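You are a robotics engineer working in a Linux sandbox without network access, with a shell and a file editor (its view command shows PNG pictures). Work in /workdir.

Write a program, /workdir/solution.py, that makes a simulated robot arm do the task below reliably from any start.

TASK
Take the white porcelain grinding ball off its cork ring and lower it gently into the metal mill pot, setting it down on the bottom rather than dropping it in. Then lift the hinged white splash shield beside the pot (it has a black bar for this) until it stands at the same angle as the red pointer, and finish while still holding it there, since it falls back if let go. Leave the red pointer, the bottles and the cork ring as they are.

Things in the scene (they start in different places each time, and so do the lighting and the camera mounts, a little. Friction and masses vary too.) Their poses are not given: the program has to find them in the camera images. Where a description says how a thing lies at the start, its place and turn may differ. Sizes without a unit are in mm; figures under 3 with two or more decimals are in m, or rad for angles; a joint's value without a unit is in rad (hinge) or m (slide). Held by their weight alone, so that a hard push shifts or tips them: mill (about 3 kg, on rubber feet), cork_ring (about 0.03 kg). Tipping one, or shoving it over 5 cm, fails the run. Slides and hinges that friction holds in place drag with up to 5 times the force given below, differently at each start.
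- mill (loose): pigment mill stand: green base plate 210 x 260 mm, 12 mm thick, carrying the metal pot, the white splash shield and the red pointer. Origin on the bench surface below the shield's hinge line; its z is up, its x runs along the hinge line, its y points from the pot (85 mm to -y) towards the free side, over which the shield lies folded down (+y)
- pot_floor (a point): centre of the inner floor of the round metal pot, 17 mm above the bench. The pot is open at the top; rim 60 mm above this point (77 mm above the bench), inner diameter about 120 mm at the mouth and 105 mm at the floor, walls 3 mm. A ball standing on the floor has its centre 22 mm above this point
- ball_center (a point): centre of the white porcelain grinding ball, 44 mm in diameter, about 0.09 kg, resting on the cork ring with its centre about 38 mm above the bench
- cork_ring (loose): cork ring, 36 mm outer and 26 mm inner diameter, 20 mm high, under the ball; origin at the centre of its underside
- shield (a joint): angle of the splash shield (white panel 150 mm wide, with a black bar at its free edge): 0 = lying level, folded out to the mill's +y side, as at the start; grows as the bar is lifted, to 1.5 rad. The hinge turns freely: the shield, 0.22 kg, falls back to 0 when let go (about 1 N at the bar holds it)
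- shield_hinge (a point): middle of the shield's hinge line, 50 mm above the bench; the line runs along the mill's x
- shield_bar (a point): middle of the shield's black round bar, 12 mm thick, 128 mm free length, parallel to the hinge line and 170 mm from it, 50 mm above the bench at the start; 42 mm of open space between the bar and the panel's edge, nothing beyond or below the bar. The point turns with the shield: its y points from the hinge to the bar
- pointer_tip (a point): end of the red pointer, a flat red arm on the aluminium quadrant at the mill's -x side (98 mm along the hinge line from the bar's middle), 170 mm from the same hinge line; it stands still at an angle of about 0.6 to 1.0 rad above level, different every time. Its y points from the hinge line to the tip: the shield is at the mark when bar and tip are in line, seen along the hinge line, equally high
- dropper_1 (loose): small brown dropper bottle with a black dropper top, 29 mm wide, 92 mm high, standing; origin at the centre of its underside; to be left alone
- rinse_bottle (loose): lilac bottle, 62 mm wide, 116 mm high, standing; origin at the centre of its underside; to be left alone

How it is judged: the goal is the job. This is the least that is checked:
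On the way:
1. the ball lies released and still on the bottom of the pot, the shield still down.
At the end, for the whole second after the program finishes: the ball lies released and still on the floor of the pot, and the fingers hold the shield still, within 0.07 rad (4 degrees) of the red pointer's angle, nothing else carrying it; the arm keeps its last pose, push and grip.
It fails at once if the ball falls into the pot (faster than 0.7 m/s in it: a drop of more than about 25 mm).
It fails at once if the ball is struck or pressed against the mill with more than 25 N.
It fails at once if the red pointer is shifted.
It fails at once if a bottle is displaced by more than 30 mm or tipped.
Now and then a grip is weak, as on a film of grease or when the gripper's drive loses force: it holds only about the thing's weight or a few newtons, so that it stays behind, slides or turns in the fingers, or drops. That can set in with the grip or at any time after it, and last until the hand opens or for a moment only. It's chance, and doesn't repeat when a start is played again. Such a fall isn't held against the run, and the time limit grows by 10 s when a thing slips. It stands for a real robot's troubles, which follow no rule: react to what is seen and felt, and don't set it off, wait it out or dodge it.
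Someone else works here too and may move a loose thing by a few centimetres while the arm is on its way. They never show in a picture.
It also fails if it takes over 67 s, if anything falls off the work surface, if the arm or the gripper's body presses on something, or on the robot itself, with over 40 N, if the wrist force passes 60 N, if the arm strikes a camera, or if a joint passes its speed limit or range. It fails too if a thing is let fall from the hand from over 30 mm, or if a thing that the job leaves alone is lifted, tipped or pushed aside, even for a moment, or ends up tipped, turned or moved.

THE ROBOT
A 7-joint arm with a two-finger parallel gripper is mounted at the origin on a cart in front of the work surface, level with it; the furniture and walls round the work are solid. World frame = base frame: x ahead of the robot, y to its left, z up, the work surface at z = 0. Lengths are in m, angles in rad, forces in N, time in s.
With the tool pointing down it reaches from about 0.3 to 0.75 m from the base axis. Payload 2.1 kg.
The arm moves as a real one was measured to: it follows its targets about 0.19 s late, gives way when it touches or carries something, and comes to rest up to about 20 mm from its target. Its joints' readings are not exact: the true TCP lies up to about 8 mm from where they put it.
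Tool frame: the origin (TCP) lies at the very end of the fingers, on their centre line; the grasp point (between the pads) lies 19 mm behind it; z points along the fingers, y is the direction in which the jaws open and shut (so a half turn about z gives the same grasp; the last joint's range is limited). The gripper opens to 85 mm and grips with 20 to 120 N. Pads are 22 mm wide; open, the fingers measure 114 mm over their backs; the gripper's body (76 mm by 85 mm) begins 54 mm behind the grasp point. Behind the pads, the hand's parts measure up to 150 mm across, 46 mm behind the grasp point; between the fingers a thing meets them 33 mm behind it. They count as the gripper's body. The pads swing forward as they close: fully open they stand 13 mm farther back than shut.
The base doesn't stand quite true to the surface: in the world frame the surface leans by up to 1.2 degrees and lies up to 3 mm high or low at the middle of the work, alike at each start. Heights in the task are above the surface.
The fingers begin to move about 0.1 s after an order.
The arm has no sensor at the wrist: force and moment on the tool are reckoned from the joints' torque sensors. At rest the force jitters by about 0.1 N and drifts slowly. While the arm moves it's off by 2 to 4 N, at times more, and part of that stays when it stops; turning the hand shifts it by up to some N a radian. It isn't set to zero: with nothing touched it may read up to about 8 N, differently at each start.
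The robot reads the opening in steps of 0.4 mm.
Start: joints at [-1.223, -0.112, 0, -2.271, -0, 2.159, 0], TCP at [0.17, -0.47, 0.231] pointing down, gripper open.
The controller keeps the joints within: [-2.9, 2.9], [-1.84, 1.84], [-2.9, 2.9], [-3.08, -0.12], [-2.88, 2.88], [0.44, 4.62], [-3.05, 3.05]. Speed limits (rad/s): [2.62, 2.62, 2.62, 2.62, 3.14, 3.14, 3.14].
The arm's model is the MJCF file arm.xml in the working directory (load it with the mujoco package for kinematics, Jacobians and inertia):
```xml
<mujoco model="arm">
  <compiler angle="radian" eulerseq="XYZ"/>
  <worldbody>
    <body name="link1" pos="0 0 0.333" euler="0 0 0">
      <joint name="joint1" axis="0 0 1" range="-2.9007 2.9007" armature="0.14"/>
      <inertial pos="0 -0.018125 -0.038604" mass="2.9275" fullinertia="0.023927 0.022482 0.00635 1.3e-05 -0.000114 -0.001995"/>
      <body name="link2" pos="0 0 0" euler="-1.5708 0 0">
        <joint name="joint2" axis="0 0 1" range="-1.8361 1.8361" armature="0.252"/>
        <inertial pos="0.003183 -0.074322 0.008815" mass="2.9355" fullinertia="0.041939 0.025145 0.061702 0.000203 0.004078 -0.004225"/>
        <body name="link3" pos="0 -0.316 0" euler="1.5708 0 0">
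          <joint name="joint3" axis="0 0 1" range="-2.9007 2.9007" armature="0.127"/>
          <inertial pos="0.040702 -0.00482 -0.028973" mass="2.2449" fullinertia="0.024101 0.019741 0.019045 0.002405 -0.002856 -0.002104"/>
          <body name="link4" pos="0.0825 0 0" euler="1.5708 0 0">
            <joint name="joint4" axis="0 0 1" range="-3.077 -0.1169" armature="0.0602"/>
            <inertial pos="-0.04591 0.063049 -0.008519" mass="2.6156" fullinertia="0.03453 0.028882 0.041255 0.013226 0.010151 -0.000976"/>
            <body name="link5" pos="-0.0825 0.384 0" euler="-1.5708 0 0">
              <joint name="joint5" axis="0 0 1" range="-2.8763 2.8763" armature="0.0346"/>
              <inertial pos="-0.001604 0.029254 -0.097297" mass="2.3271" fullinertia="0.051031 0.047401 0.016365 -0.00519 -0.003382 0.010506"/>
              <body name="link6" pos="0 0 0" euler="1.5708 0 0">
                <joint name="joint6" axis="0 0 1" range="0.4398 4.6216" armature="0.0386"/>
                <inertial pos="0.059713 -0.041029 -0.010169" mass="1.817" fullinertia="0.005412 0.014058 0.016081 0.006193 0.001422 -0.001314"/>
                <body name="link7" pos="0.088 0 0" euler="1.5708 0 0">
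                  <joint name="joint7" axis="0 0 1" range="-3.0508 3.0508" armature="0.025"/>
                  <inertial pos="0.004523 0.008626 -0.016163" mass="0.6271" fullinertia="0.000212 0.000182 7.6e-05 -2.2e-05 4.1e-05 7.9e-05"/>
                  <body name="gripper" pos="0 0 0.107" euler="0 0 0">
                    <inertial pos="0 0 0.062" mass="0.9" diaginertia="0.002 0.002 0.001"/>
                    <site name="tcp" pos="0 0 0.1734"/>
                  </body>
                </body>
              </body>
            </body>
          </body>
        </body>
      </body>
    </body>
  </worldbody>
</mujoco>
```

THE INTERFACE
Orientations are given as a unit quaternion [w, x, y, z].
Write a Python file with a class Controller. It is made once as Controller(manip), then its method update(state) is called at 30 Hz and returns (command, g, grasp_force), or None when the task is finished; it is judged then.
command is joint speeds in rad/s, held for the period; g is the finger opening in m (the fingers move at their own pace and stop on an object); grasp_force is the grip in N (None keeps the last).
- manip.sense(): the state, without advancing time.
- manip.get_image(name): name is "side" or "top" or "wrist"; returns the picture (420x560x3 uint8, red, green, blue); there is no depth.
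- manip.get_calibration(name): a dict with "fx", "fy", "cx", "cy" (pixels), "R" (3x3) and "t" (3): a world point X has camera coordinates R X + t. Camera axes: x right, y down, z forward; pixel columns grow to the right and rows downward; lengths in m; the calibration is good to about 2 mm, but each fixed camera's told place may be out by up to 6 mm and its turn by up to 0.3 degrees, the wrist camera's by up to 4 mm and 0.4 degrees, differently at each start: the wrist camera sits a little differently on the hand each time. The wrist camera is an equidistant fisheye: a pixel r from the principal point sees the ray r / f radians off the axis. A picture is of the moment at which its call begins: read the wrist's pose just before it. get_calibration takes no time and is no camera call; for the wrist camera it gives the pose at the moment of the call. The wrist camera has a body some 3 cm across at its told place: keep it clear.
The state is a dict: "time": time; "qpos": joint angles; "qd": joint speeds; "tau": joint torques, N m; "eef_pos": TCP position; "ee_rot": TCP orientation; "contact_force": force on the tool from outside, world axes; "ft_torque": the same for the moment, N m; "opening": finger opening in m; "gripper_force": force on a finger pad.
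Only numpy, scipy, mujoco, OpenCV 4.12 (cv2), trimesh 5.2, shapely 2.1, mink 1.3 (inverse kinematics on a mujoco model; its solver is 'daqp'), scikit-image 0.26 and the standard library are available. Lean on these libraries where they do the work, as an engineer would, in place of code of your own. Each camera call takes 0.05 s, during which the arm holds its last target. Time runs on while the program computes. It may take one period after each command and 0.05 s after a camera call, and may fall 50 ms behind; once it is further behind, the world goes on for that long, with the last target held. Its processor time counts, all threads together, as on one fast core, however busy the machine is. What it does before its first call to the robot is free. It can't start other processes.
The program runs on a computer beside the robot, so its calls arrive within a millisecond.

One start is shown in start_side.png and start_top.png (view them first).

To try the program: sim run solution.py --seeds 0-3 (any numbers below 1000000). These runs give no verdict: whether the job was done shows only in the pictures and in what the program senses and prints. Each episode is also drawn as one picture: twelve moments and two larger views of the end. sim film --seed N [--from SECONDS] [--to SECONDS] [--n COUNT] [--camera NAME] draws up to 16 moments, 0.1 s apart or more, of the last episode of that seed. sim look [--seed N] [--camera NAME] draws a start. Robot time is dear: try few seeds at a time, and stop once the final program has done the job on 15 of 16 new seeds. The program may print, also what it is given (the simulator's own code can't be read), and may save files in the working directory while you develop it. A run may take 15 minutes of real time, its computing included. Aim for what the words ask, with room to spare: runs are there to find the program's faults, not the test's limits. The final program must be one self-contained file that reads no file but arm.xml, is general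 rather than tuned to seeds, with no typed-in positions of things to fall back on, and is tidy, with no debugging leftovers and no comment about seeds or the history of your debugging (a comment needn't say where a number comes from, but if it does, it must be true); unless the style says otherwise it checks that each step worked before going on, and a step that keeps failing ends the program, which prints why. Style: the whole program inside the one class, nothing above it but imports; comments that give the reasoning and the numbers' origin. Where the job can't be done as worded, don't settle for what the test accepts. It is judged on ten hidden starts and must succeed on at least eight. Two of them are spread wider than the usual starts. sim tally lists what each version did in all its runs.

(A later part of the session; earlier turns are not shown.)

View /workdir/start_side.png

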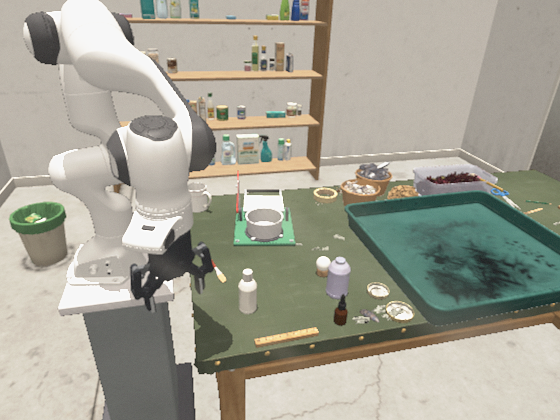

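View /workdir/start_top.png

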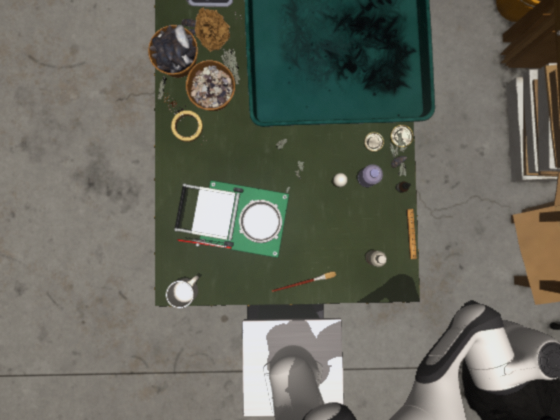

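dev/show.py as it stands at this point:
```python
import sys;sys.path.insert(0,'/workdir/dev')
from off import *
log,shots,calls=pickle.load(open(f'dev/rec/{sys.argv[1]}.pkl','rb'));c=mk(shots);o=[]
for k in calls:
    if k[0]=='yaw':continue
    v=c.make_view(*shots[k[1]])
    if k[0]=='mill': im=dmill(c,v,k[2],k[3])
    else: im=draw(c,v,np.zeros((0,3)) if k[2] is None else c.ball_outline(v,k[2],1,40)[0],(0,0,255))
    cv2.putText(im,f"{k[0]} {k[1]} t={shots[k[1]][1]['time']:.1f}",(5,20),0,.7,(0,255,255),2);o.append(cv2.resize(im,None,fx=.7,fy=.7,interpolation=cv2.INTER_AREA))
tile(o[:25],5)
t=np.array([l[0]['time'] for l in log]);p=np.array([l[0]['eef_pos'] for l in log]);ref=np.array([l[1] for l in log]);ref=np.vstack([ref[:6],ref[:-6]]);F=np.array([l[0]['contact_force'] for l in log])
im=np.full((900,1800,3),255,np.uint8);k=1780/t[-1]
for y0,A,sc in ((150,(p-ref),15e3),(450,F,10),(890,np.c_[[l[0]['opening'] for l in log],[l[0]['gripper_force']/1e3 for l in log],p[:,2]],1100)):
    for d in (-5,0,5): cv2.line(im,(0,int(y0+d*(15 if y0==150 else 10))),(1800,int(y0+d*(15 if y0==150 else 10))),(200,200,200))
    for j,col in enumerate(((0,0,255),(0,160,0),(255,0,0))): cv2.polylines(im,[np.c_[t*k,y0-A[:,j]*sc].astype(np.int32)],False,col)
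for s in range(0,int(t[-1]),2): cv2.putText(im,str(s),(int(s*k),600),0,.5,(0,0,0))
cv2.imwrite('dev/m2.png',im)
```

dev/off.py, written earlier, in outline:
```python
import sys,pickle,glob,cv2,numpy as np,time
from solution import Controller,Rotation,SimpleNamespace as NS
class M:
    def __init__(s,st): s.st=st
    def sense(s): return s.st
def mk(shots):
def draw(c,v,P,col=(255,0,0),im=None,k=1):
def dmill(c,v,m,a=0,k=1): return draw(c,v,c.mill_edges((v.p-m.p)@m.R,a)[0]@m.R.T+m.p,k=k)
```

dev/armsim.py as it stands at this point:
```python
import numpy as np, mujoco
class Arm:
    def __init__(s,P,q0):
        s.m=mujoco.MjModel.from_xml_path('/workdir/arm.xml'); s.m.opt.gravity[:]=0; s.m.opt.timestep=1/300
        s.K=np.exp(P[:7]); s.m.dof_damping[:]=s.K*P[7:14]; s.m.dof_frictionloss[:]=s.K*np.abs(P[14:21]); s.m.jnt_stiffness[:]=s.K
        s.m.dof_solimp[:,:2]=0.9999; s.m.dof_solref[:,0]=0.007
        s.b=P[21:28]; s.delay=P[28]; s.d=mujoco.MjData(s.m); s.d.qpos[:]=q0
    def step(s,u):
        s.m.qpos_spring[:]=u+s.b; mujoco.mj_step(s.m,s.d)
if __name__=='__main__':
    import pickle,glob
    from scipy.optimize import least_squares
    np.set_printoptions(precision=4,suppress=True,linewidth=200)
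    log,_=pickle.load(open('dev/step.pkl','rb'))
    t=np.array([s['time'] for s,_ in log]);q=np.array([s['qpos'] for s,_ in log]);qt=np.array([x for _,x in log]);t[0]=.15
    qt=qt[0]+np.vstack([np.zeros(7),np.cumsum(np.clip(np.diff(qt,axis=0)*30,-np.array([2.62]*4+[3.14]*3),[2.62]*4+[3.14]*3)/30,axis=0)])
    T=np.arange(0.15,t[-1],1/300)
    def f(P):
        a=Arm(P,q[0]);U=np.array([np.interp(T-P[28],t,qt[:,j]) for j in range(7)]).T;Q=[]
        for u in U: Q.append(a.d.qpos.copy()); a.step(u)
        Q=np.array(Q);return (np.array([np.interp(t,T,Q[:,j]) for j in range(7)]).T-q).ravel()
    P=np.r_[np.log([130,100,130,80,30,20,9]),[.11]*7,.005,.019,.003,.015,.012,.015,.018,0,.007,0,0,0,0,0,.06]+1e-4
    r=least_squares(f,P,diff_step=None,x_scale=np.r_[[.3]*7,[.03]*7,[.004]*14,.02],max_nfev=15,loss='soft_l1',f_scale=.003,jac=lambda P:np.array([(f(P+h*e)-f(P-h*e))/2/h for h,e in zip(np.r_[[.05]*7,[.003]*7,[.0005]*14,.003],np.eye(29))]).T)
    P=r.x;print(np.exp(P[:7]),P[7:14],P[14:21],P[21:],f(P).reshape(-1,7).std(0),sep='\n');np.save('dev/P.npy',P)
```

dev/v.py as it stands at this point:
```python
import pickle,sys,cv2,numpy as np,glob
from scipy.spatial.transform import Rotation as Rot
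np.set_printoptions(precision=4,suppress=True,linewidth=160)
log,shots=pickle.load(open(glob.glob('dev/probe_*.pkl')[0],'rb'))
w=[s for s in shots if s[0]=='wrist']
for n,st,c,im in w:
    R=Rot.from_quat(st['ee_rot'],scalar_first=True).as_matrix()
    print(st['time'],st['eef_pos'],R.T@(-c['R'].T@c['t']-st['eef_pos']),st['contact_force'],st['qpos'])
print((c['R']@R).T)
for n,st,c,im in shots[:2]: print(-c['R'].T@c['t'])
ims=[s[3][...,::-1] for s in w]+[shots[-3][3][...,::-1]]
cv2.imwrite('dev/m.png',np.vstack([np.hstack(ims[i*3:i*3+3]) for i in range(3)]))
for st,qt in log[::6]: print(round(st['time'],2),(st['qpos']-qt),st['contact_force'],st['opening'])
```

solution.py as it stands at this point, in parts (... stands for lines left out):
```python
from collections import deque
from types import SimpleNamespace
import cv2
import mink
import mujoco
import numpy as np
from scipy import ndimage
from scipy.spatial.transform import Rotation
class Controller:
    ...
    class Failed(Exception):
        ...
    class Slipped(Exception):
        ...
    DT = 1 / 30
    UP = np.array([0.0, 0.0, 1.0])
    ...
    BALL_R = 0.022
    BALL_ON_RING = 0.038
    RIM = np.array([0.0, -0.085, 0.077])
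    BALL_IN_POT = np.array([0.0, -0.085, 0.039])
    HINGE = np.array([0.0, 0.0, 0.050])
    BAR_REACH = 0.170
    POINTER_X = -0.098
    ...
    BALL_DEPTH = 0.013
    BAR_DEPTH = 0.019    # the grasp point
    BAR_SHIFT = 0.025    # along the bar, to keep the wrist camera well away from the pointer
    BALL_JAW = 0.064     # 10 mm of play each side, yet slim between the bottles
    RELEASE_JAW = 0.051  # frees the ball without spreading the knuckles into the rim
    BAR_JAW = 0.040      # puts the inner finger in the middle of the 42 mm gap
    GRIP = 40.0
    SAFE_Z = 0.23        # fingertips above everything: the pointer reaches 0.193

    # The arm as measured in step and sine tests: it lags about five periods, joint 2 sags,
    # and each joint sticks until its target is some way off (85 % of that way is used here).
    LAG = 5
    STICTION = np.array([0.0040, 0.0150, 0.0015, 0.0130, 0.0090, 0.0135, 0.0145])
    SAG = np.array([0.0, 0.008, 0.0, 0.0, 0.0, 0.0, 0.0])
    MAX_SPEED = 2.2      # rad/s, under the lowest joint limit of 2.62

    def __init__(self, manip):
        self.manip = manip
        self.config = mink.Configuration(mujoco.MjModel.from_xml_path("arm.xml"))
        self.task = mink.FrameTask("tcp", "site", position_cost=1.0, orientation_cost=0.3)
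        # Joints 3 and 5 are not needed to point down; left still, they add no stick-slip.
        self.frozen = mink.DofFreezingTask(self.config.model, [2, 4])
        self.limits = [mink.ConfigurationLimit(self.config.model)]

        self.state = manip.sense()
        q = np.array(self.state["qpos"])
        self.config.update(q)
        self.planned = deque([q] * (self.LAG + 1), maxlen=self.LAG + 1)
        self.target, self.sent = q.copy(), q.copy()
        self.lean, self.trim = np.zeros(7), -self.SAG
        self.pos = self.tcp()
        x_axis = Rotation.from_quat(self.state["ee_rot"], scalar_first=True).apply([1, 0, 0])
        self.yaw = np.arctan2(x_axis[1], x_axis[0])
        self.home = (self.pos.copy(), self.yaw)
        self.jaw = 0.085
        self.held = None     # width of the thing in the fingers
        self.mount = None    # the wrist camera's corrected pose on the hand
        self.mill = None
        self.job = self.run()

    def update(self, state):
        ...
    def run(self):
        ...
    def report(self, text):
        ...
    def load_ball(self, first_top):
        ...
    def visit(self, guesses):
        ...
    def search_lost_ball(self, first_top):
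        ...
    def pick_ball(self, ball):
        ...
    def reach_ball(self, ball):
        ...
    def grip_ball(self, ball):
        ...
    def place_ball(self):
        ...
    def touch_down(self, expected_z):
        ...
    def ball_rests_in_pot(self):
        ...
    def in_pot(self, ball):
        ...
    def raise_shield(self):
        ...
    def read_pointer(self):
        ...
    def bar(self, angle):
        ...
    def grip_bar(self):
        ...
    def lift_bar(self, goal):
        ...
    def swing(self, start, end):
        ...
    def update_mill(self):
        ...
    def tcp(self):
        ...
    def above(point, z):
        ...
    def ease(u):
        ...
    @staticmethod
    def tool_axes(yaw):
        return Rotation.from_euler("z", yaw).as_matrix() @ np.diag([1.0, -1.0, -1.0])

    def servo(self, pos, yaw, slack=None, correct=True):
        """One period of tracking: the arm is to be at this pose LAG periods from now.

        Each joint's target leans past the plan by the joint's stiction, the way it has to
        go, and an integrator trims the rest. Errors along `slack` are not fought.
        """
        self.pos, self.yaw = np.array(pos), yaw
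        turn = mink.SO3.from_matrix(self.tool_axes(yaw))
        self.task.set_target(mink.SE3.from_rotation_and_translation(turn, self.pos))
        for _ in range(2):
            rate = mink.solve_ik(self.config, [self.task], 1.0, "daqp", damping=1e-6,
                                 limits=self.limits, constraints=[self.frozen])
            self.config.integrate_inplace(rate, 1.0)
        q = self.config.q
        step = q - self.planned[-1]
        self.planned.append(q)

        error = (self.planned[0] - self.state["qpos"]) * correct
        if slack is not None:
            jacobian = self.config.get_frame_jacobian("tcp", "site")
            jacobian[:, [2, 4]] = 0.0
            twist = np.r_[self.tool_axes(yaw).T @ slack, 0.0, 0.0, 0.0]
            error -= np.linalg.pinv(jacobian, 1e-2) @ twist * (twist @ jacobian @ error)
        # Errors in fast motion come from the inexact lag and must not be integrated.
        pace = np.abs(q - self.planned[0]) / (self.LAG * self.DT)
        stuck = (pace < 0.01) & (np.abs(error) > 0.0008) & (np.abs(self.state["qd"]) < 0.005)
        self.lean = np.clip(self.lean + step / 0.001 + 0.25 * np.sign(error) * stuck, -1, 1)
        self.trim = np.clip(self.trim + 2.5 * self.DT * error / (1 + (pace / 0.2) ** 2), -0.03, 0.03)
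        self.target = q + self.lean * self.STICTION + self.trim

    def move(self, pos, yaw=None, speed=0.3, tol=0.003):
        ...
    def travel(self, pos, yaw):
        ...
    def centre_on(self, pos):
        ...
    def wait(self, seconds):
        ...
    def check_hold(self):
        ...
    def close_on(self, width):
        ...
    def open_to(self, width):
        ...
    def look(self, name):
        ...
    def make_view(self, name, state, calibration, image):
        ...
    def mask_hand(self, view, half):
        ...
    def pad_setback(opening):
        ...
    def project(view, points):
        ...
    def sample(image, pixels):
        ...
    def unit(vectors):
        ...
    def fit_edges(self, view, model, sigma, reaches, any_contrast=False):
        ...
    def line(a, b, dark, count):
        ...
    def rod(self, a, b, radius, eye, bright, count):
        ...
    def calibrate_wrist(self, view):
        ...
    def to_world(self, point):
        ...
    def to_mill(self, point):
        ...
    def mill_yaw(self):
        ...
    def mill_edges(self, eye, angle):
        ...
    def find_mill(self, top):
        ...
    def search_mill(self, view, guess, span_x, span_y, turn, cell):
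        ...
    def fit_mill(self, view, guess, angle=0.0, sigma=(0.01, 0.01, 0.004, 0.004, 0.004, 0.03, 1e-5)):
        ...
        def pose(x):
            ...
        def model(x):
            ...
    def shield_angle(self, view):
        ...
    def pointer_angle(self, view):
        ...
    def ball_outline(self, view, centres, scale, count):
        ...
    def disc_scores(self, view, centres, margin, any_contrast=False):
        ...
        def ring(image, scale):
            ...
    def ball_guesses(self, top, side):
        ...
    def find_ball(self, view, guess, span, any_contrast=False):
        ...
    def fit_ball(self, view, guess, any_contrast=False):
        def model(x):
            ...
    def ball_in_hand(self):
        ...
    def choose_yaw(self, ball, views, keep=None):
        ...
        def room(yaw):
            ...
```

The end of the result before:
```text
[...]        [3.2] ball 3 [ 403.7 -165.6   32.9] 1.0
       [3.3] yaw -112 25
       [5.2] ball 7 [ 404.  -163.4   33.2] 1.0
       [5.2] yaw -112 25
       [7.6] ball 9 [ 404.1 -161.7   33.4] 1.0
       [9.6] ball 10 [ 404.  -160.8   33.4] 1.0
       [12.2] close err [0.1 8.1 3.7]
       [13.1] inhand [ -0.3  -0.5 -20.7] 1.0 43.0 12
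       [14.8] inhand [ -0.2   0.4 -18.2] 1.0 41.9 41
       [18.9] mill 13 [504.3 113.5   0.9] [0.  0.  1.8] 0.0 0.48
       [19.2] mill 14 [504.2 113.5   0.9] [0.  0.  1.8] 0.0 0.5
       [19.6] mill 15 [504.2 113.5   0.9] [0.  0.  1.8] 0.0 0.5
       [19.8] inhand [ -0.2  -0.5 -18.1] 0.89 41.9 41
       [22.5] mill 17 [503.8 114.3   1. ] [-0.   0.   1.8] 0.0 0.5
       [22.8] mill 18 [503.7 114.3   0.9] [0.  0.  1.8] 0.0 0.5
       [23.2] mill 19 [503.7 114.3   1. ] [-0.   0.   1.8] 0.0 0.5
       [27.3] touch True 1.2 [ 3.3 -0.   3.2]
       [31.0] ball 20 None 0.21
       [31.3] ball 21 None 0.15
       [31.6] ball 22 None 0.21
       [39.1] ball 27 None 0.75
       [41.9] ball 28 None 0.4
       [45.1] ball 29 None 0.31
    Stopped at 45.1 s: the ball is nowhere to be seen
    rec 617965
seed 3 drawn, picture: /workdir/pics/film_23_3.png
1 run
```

```bash
cd /workdir; python dev/show.py 617965
```

View /workdir/dev/m.png

View /workdir/dev/m2.png

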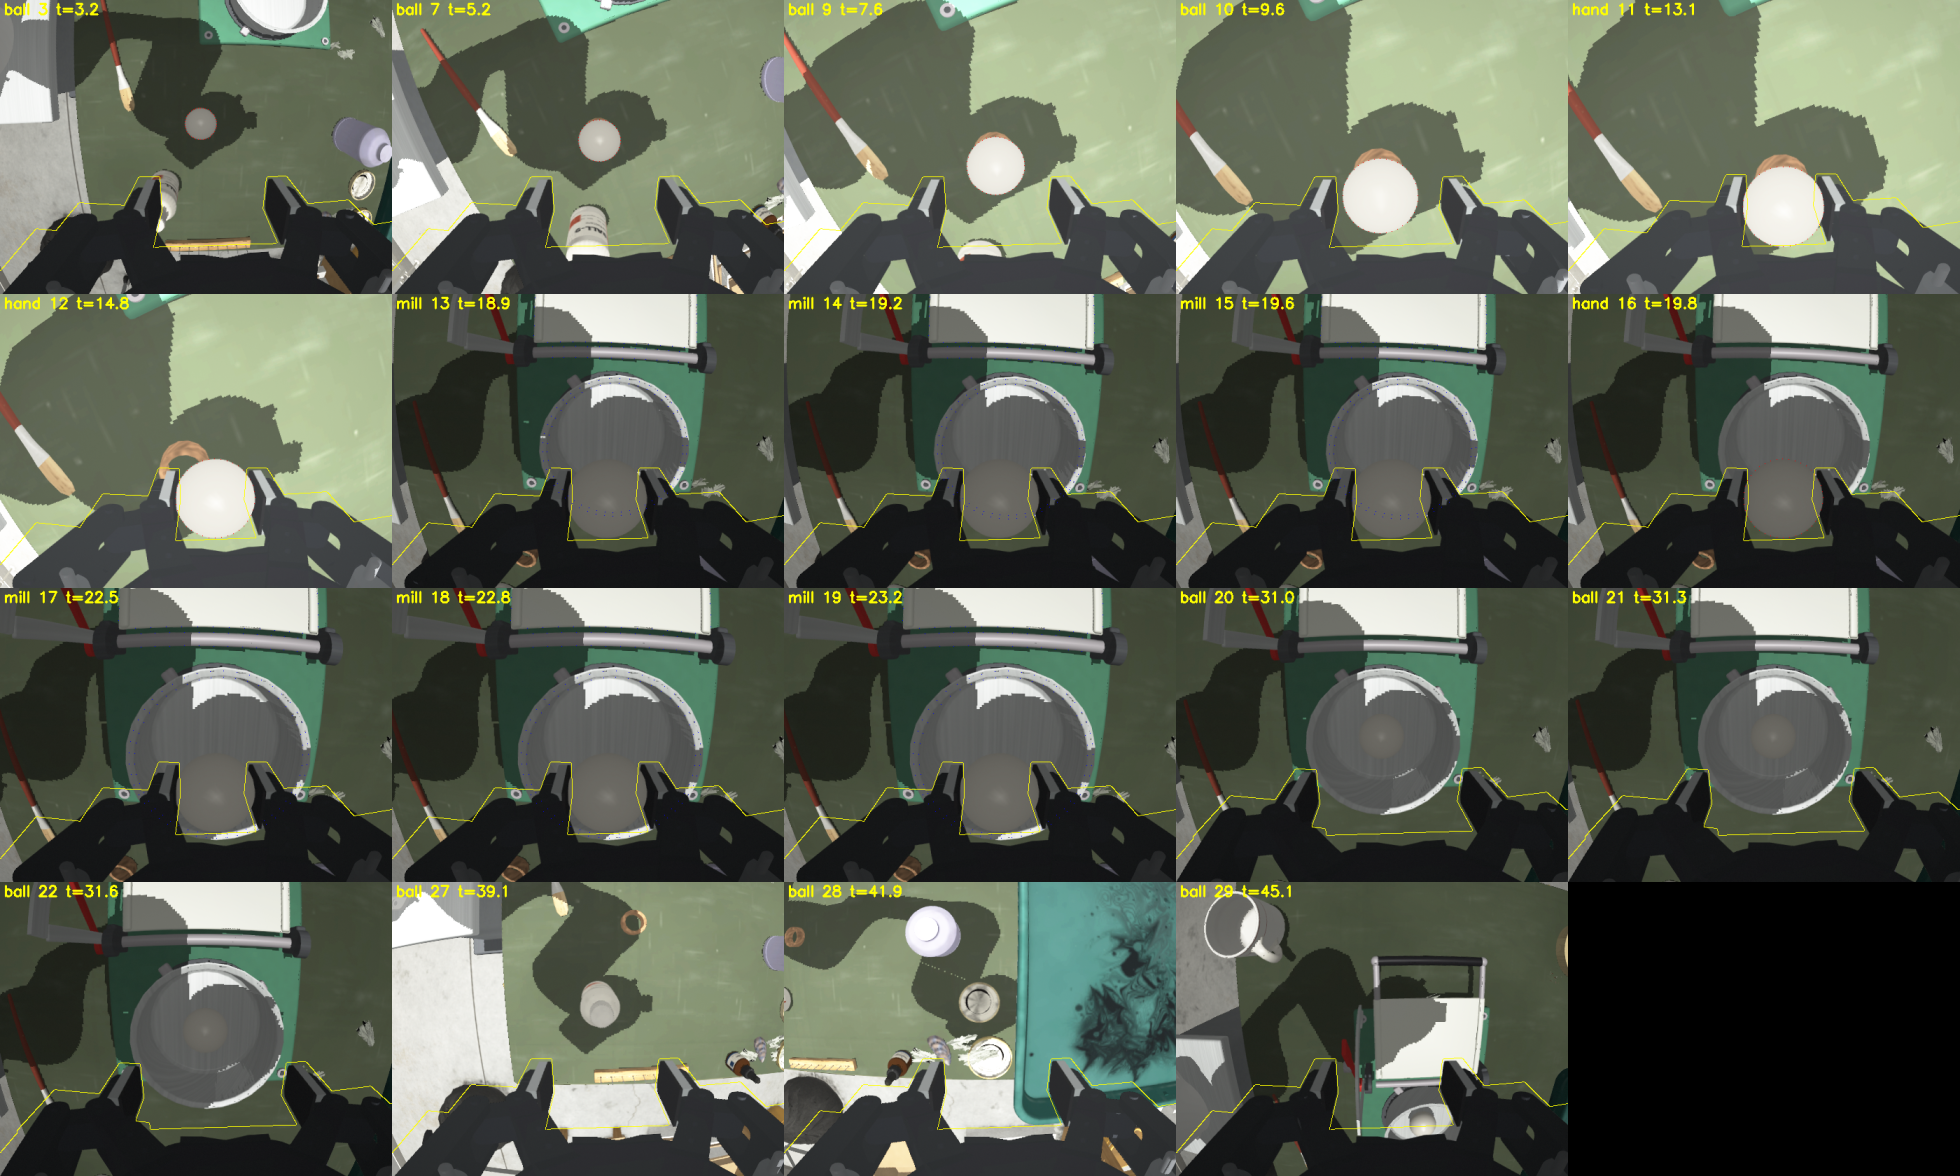

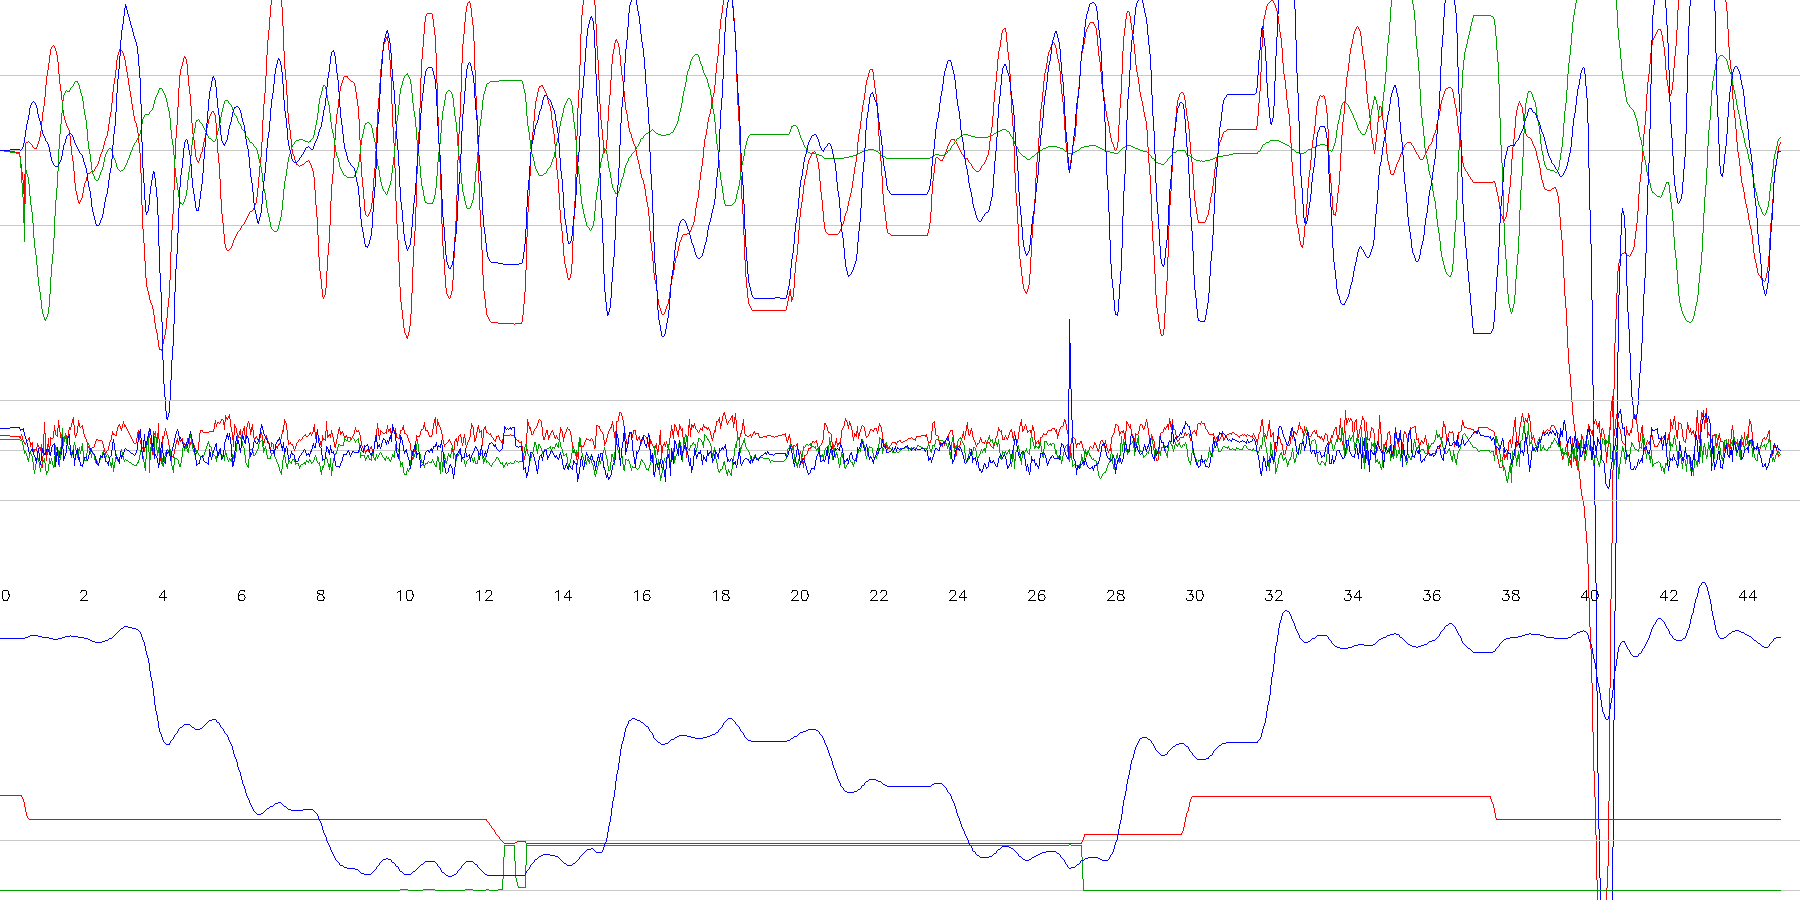

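```bash
cd /workdir; cat > dev/armsim.py <<'E'
import numpy as np, mujoco
H=1/150
class Arm:
    # P: logKq7 logDq7 logKx2 logDx2 logF7 bias7 delay filt mass
    def __init__(s,P,q0):
        s.m=mujoco.MjModel.from_xml_path('/workdir/arm.xml'); s.m.opt.gravity[:]=0; s.m.opt.timestep=H
        e=np.exp(P[:25]);s.Kq=e[:7];s.m.dof_damping[:]=e[7:14];s.Kx=np.repeat(e[14:16],3);s.Dx=np.repeat(e[16:18],3);s.m.dof_frictionloss[:]=e[18:25];s.m.jnt_stiffness[:]=s.Kq
        s.m.dof_solimp[:,:2]=0.9999; s.m.dof_solref[:,0]=0.014
        s.b=P[25:32]; s.delay=P[32]; s.a=1-np.exp(-H/abs(P[33]));s.w=np.array([0,0,-9.81*P[34],0,0,0.]); s.d=mujoco.MjData(s.m); s.d.qpos[:]=q0;s.u=np.array(q0);s.J=np.zeros((6,7));s.fl=s.m.body('gripper').id;s.ext=np.zeros(7)
    def step(s,u):
        d=s.d;s.u+=s.a*(u-s.u);s.m.qpos_spring[:]=s.u;mujoco.mj_step1(s.m,d);mujoco.mj_jacBody(s.m,d,s.J[:3],s.J[3:],s.fl)
        d.qfrc_applied[:]=(s.Kx*(s.J@(s.u-d.qpos))-s.Dx*(s.J@d.qvel)+s.w)@s.J+s.b+s.ext;mujoco.mj_step2(s.m,d)
def load(f,tmax=99):
    import pickle
    log=[l for l in pickle.load(open(f,'rb'))[0] if l[0]['time']<tmax]
    t=np.array([l[0]['time'] for l in log]);q=np.array([l[0]['qpos'] for l in log])
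    if len(log[0])==2:
        qt=np.array([l[1] for l in log]);v=np.array([2.62]*4+[3.14]*3);qt=qt[0]+np.vstack([np.zeros(7),np.cumsum(np.clip(np.diff(qt,axis=0)*30,-v,v)/30,axis=0)])
    else: qt=np.array([q[0]]+[l[3] for l in log[:-1]])
    tt=np.c_[t[1:]-1/30+1e-6,t[1:]].ravel();uu=np.stack([qt[:-1],qt[1:]],1).reshape(-1,7)
    return t,q,tt,uu
def res(a):
    P,(t,q,tt,uu)=a
    T=np.arange(0,t[-1],H);a=Arm(P,q[0]);U=np.array([np.interp(T-P[32],tt,uu[:,j]) for j in range(7)]).T;Q=np.empty_like(U)
    for i,u in enumerate(U): Q[i]=a.d.qpos; a.step(u)
    return np.nan_to_num(np.array([np.interp(t,T,Q[:,j]) for j in range(7)]).T-q).ravel()
if __name__=='__main__':
    import sys,multiprocessing as mp
    from scipy.optimize import least_squares
    np.set_printoptions(precision=4,suppress=True,linewidth=200)
    pool=mp.Pool(4)
    P=np.r_[np.log([40,30,50,25,35,25,10, 4,6,5,5,3,2,1, 400,15,37,2, .6,2,.3,1.3,.5,.6,.3]),[0]*7,.04,.02,.05]
    h=np.r_[[.03]*25,[.02]*7,.002,.002,.01];sg=np.r_[[.7]*25,[.5]*7,.05,.05,.3]
    for f,n in (('dev/step.pkl','P11'),('dev/rec/617965.pkl','P3')):
        D=load(f,39);P0=P.copy()
        F=lambda P:np.r_[res((P,D)),(P-P0)/sg*.003]
        def jac(P):
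            R=np.array(pool.map(res,[(P+s*a*e,D) for a,e in zip(h,np.eye(35)) for s in (1,-1)]));return np.vstack([((R[::2]-R[1::2])/2/h[:,None]).T,np.diag(.003/sg)])
        P=least_squares(F,P,jac=jac,x_scale=sg,max_nfev=14,loss='soft_l1',f_scale=.003).x
        e=np.exp(P[:25]);print(e[:7],e[7:14],e[14:18],e[18:],P[25:],res((P,D)).reshape(-1,7).std(0),sep='\n');np.save(f'dev/{n}.npy',P)
E
time OMP_NUM_THREADS=1 python dev/armsim.py
```

```text
[41.3518 31.2325 50.7403 23.5878 35.8825 25.1612  8.829 ]
[4.5507 6.9563 5.3905 4.932  3.0724 1.6119 0.7583]
[383.736   15.4214  34.108    2.0484]
[0.7565 0.9288 0.632  0.9046 0.7269 0.8084 0.4318]
[ 0.0516  0.3459 -0.0657  0.1789 -0.1892  0.1692 -0.046   0.0587  0.0094  0.1193]
[0.0004 0.0004 0.0002 0.0003 0.0001 0.0005 0.0004]
[40.0658 34.8481 44.4932 23.9826 35.9025 24.4542  9.4677]
[4.1807 7.4591 7.6909 5.1198 3.0717 1.7669 0.8035]
[411.2356  16.1039  36.4458   2.0483]
[0.7642 1.048  0.5522 0.8865 0.7269 0.7812 0.4505]
[ 0.1401 -0.2417  0.0315  0.8415 -0.1012  0.316  -0.0472  0.0651  0.0064  0.2892]
[0.0003 0.0016 0.0004 0.0007 0.     0.0008 0.0005]

real	0m33.801s
user	1m52.620s
sys	0m0.225s
```

```bash
cd /workdir; python - <<'E'
s=open('solution.py').read()
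a=s.index("    # The arm as measured in step");b=s.index("    MAX_SPEED")
s=s[:a]+'''    # The arm as fitted to logged motions: springs and dampers in the joints and at the flange
    # pull it towards its target, about three periods late, against dry friction (N m).
    JOINT_K = np.array([40.0, 31.0, 50.0, 24.0, 35.0, 25.0, 9.5])
    JOINT_D = np.array([4.3, 7.0, 5.4, 5.0, 3.0, 1.7, 0.8])
    FLANGE_K = np.repeat([400.0, 15.5], 3)
    FLANGE_D = np.repeat([36.0, 2.0], 3)
    FRICTION = np.array([0.76, 0.95, 0.60, 0.90, 0.73, 0.80, 0.44])
    LAG = 4              # that delay, and one period more to differentiate the plan
'''+s[b:]
s=s.replace("self.lean, self.trim = np.zeros(7), -self.SAG","self.trim = np.zeros(7)")
a=s.index("        Each joint's target leans");b=s.index('        """\n        self.pos, self.yaw = np.array(pos)')
s=s[:a]+'''        The target is set off from the plan so that the arm's springs supply the torque for
        inertia, damping and friction; an integrator trims the rest, unless `correct` is off.
        Errors along `slack` are not fought.
'''+s[b:]
a=s.index("        q = self.config.q\n");b=s.index("    def move(")
s=s[:a]+'''        self.planned.append(self.config.q)
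        now, *_, before, q, after = self.planned
        rate, acceleration = (after - before) / (2 * self.DT), (after - 2 * q + before) / self.DT ** 2

        flange = self.config.get_frame_jacobian("gripper", "body")
        stiffness = np.diag(self.JOINT_K) + flange.T * self.FLANGE_K @ flange
        damping = np.diag(self.JOINT_D) + flange.T * self.FLANGE_D @ flange
        error = (now - self.state["qpos"]) * correct
        if slack is not None:
            push = self.config.get_frame_jacobian("tcp", "site")[:3].T @ self.tool_axes(yaw).T @ slack
            give = np.linalg.solve(stiffness, push)
            error -= give * (push @ error) / (push @ give)
        self.trim = np.clip(self.trim + KI * self.DT * stiffness @ error, -2.5, 2.5)
        # Friction is made up for a little short: too much would make the joints hunt.
        friction = FC * self.FRICTION * np.clip((rate + LAM * error) / V0, -1, 1)
        torque = self.config.get_inertia_matrix() @ acceleration + damping @ rate + friction + self.trim
        self.target = q + np.linalg.solve(stiffness, torque) + KP * error

'''+s[b:]
open('solution.py','w').write(s)
E
cat > dev/tune.py <<'E'
import sys;sys.path[:0]=['/workdir','/workdir/dev']
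import solution as S,numpy as np,mujoco,itertools,multiprocessing as mp
from armsim import *
np.set_printoptions(precision=2,suppress=True,linewidth=200)
def trial(a):
    par,seed=a;S.KI,S.FC,S.LAM,S.V0,S.KP=par
    r=np.random.default_rng(seed);P=np.load('dev/P11.npy');P[18:25]+=r.uniform(-.2,.2,7);P[25:32]=r.uniform(-1,1,7)*[.2,.6,.2,.6,.2,.3,.1];P[34]=r.uniform(-.1,.3);P[32]=r.uniform(.05,.075)
    q0=np.array([-1.223,-.112,0,-2.271,0,2.159,0]);A=Arm(P,q0);T=[0.];U=[q0.copy()];
    class M:
        t=0
        def sense(s):
            mujoco.mj_kinematics(A.m,A.d);return dict(time=s.t,qpos=A.d.qpos.copy(),qd=A.d.qvel+r.normal(0,5e-4,7),eef_pos=A.d.site_xpos[0].copy(),ee_rot=S.Rotation.from_matrix(A.d.site_xmat[0].reshape(3,3)).as_quat(scalar_first=True),contact_force=np.zeros(3),opening=.085)
    m=M();c=S.Controller(m);b=np.array([r.uniform(.4,.62),r.uniform(-.35,-.1),.038]);p=np.array([r.uniform(.42,.6),r.uniform(-.05,.15),0]);E=[];mx=[]
    def job():
        yield from c.travel(c.above(b,.23),-1.57);yield from c.wait(.2)
        for g,y,sp,tol in ((c.above(b,.15),r.uniform(-2.3,0),.3,.003),(b+[0,0,.04]+r.normal(0,.002,3),None,.12,.002),(b-[0,0,.013],None,.12,.001),(b-[0,0,.013]+r.normal(0,.001,3),None,.03,.0008),(c.above(b,.145),None,.2,.01),(c.above(p,.145),-1.57,.25,.003),(c.above(p,.1),None,.1,.002),(c.above(p,.04),None,.08,.003)):
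            mx.append(0);yield from c.move(g,y,sp,tol);yield from c.wait(.2);E.append(np.linalg.norm(c.tcp()-g))
    c.job=job();ref=[]
    while (o:=c.update(m.sense())) is not None:
        ref.append(c.pos)
        if mx: mx[-1]=max(mx[-1],np.linalg.norm(c.tcp()-ref[-5]))
        T.append(m.t+1/30);U.append(U[-1]+o[0]/30);u=np.array(U[-6:])
        for i in range(5): A.step(np.array([np.interp(m.t+i*H-P[32],T[-6:],u[:,j]) for j in range(7)]))
        m.t+=1/30
    return np.r_[m.t,np.array(E)*1e3,np.array(mx)*1e3]
if __name__=='__main__':
    pool=mp.Pool(4)
    for par in eval(sys.argv[1]):
        R=np.array(pool.map(trial,[(par,s) for s in range(12)]));print(par,R[:,0].mean().round(1),R[:,1:9].mean(0),R[:,1:9].max(0)[2:4],R[:,9:].mean(0),R[:,9:].max(0)[[2,3,7]],flush=True)
E
OMP_NUM_THREADS=1 python dev/tune.py "[(ki,fc,4,v0,kp) for ki in (1,2.5) for fc in (.7,.9) for v0 in (.004,.012) for kp in (0,.5)]"
```

```text
(1, 0.7, 4, 0.004, 0) 14.5 [1.54 0.77 0.83 0.91 1.04 1.34 1.07 0.6 ] [1.02 1.64] [3.88 1.79 1.5  1.11 4.19 3.88 2.9  1.16] [2.11 1.65 1.66]
(1, 0.7, 4, 0.004, 0.5) 14.3 [1.32 0.58 0.82 0.86 0.83 0.8  0.65 0.38] [0.98 1.69] [2.97 1.61 1.69 1.1  3.25 3.03 2.43 1.27] [2.43 1.77 1.57]
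(1, 0.7, 4, 0.012, 0) 14.6 [1.62 0.89 1.08 1.03 1.18 1.33 1.11 0.57] [1.41 1.7 ] [3.87 1.81 1.6  1.27 4.11 4.32 2.95 1.29] [2.12 1.73 1.84]
(1, 0.7, 4, 0.012, 0.5) 14.6 [1.43 0.65 1.17 0.97 0.92 0.86 0.74 0.42] [1.5  1.62] [2.99 1.67 1.73 1.3  3.26 3.4  2.49 1.42] [2.34 1.66 1.77]
(1, 0.9, 4, 0.004, 0) 13.6 [1.23 0.69 0.76 0.65 0.88 0.96 0.76 0.55] [1.14 0.99] [3.05 1.45 1.18 0.98 2.4  2.41 1.75 0.83] [1.66 1.38 1.17]
(1, 0.9, 4, 0.004, 0.5) 13.4 [1.02 0.43 0.56 0.54 0.63 0.53 0.55 0.4 ] [0.86 0.98] [2.37 1.29 1.22 0.78 2.06 1.7  1.44 0.79] [1.73 1.31 1.17]
(1, 0.9, 4, 0.012, 0) 14.3 [1.41 0.85 1.04 0.8  1.12 1.01 0.9  0.61] [1.46 1.23] [3.11 1.58 1.38 1.17 2.17 2.92 1.79 1.04] [1.71 1.58 1.63]
(1, 0.9, 4, 0.012, 0.5) 14.3 [1.27 0.69 0.99 0.76 0.92 0.62 0.6  0.4 ] [1.27 1.1 ] [2.46 1.48 1.44 1.09 1.88 2.14 1.49 1.06] [2.02 1.35 1.29]
(2.5, 0.7, 4, 0.004, 0) 14.2 [1.79 1.18 0.59 0.7  1.99 1.52 1.34 0.7 ] [0.87 1.47] [3.95 2.11 1.92 1.21 3.33 3.12 2.59 1.43] [3.27 2.01 2.11]
(2.5, 0.7, 4, 0.004, 0.5) 13.8 [1.03 0.55 0.59 0.71 0.93 0.78 0.87 0.25] [0.99 1.14] [3.37 1.56 1.89 1.06 2.62 2.75 2.16 1.3 ] [2.6  1.87 2.15]
(2.5, 0.7, 4, 0.012, 0) 14.2 [1.82 1.28 0.7  0.87 1.86 1.45 1.37 0.68] [0.97 1.43] [4.03 2.1  2.03 1.18 3.33 3.49 2.62 1.44] [3.19 1.96 2.  ]
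(2.5, 0.7, 4, 0.012, 0.5) 14.2 [1.13 0.64 0.74 0.81 0.98 0.81 0.97 0.3 ] [0.93 1.26] [3.4  1.64 1.89 1.12 2.78 2.8  2.22 1.51] [2.61 1.86 2.37]
(2.5, 0.9, 4, 0.004, 0) 13.6 [1.27 0.74 0.42 0.51 1.18 0.9  0.85 0.42] [0.91 0.78] [2.64 1.52 1.59 0.88 2.13 2.08 1.61 0.87] [2.26 1.53 1.29]
(2.5, 0.9, 4, 0.004, 0.5) 13.3 [0.87 0.4  0.49 0.59 0.56 0.53 0.51 0.26] [0.85 1.15] [2.55 1.24 1.4  0.87 1.92 1.72 1.42 0.74] [2.09 1.51 1.47]
(2.5, 0.9, 4, 0.012, 0) 14.1 [1.55 1.1  0.69 0.79 1.17 0.95 0.97 0.54] [0.93 1.4 ] [3.   1.78 1.76 1.17 2.15 2.47 1.67 1.03] [2.24 1.57 1.3 ]
(2.5, 0.9, 4, 0.012, 0.5) 13.7 [1.02 0.69 0.66 0.66 0.82 0.58 0.71 0.32] [0.91 1.19] [2.7  1.38 1.69 0.91 1.95 2.15 1.4  1.14] [2.33 1.24 1.59]
```

```bash
cd /workdir; python - <<'E'
s=open('solution.py').read()
s=s.replace("KI * self.DT","2.0 * self.DT").replace("FC * self","0.9 * self").replace("LAM * error) / V0","4.0 * error) / 0.004").replace("KP * error","0.5 * error")
open('solution.py','w').write(s)
E
cat > dev/t1.py <<'E'
from off import *
log,shots,calls=pickle.load(open('dev/rec/617965.pkl','rb'));c=mk(shots)
o=[]
for k in (13,20,29):
    v=c.make_view(*shots[k]);a=v.rgb[100:400,150:450] if k<29 else v.rgb[120:420,200:500]
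    w=np.log((a[...,0]+10)/(a[...,2]+10))
    o+=[np.clip((a[...,::-1]-50)*3,0,255).astype(np.uint8),np.repeat(np.clip(128+w*800,0,255)[...,None],3,2).astype(np.uint8)]
print(shots[20][3][210,255:275].T)
tile([cv2.resize(i,None,fx=1.6,fy=1.6) for i in o],2)
# edge offsets in mm
data=[(c,c.make_view(*shots[k[1]]),k[2]) for k in calls if k[0]=='mill'][::3]+[(c,c.make_view(*shots[29]),calls[-7][2])]
for f in glob.glob('dev/probe_*.pkl')+['dev/step.pkl']:
    sh=pickle.load(open(f,'rb'))[1];c=mk(sh);m=c.find_mill(c.make_view(*sh[0]));w=[s for s in sh if s[0]=='wrist']
    for s in (w[3:7] if len(w)>5 else w[2:3]): data.append((c,c.make_view(*s),m))
names=['rimO','rimI','sh+','sh-','bar+','bar-','pfar','pnear','a1+','a1-','side+','a2+','a2-','side-'];n=[48,48,12,12,16,16,20,12,8,8,12,8,8,12];print(names)
for c,v,m in data:
    m=c.search_mill(v,m,.06,.06,.2,.002);m,_,sup=c.fit_mill(v,m);m,_,sup=c.fit_mill(v,m)
    E=c.mill_edges((v.p-m.p)@m.R,0);s=np.arange(-2.5,2.6,.25)/1e3
    px=c.project(v,(E[0][:,None]+s[:,None]*E[2][:,None])@m.R.T+m.p);pr=c.sample(v.white,px);ok=c.sample(v.clear,px).min(1)>.99;d=np.maximum(pr[:,:-2]-pr[:,2:],0)**2
    off=d@s[1:-1]/(d.sum(1)+1e-9)*1e3;off[~ok|(d.max(1)<6)]=np.nan
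    print(m.p*1e3,round(sup,2),np.array([np.nanmedian(a) if np.isfinite(a).sum()>2 else np.nan for a in np.split(off,np.cumsum(n)[:-1])]),c.pointer_angle(v) if setattr(c,'mill',m) is None else 0)
E
python dev/t1.py
```

View /workdir/dev/m.png

```text
[[ 92  91  91  92  93  94  96  97  98  99  99 101 102 102 103 103 103 103 104 104]
 [ 93  92  92  94  94  94  95  95  95  97  98  99 100 100 100 101 102 101 102 102]
 [ 92  91  91  92  92  93  91  89  90  91  92  93  94  95  94  95  95  95  96  96]]
['rimO', 'rimI', 'sh+', 'sh-', 'bar+', 'bar-', 'pfar', 'pnear', 'a1+', 'a1-', 'side+', 'a2+', 'a2-', 'side-']
[504.3 113.5   1. ] 0.48 [ 2.  -0.7 -0.2 -0.2  nan  nan  nan  0.   nan  nan -0.1  nan  nan  0. ] None
[502.7 113.9   3.4] 0.52 [ 1.7 -0.5 -0.2 -0.4  nan  nan  nan -0.   nan  nan -0.1  nan  nan -1.8] None
[505.3 113.7   4.2] 0.8 [ 1.9 -1.9 -1.4 -0.3  0.  -0.1  0.1 -0.2 -1.1 -0.   0.1 -0.2 -0.4  0.1] 0.8670000000000005
[554.4  62.2   2.4] 0.68 [ 1.7 -0.4 -0.7 -0.5 -0.2 -0.1 -0.7  0.1  nan  nan  1.4 -0.7 -1.1 -0.2] 0.7060000000000004
[555.   64.    5.1] 0.78 [ 1.5  0.7 -1.3 -0.4 -0.5 -0.4 -0.4 -0.4 -1.3 -0.2  0.8 -0.5 -0.7 -0.2] 0.6840000000000004
[557.3  64.3   3.9] 0.68 [ 1.7  0.5 -0.8 -0.2 -0.2 -0.  -0.2  0.  -1.5  0.3  0.2 -0.4 -0.5 -0.3] 0.7055000000000003
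[556.1  64.8   3.7] 0.77 [ 1.9 -1.  -1.7 -0.2 -0.1 -0.  -0.3 -0.3 -1.4 -0.   0.2 -0.5 -0.4 -0.6] 0.7240000000000004
[454.6 146.1   1.5] 0.7 [ 1.9 -0.2 -0.8 -0.4  nan  nan -0.   0.3  nan  nan -0.   nan  nan -0.2] None
```

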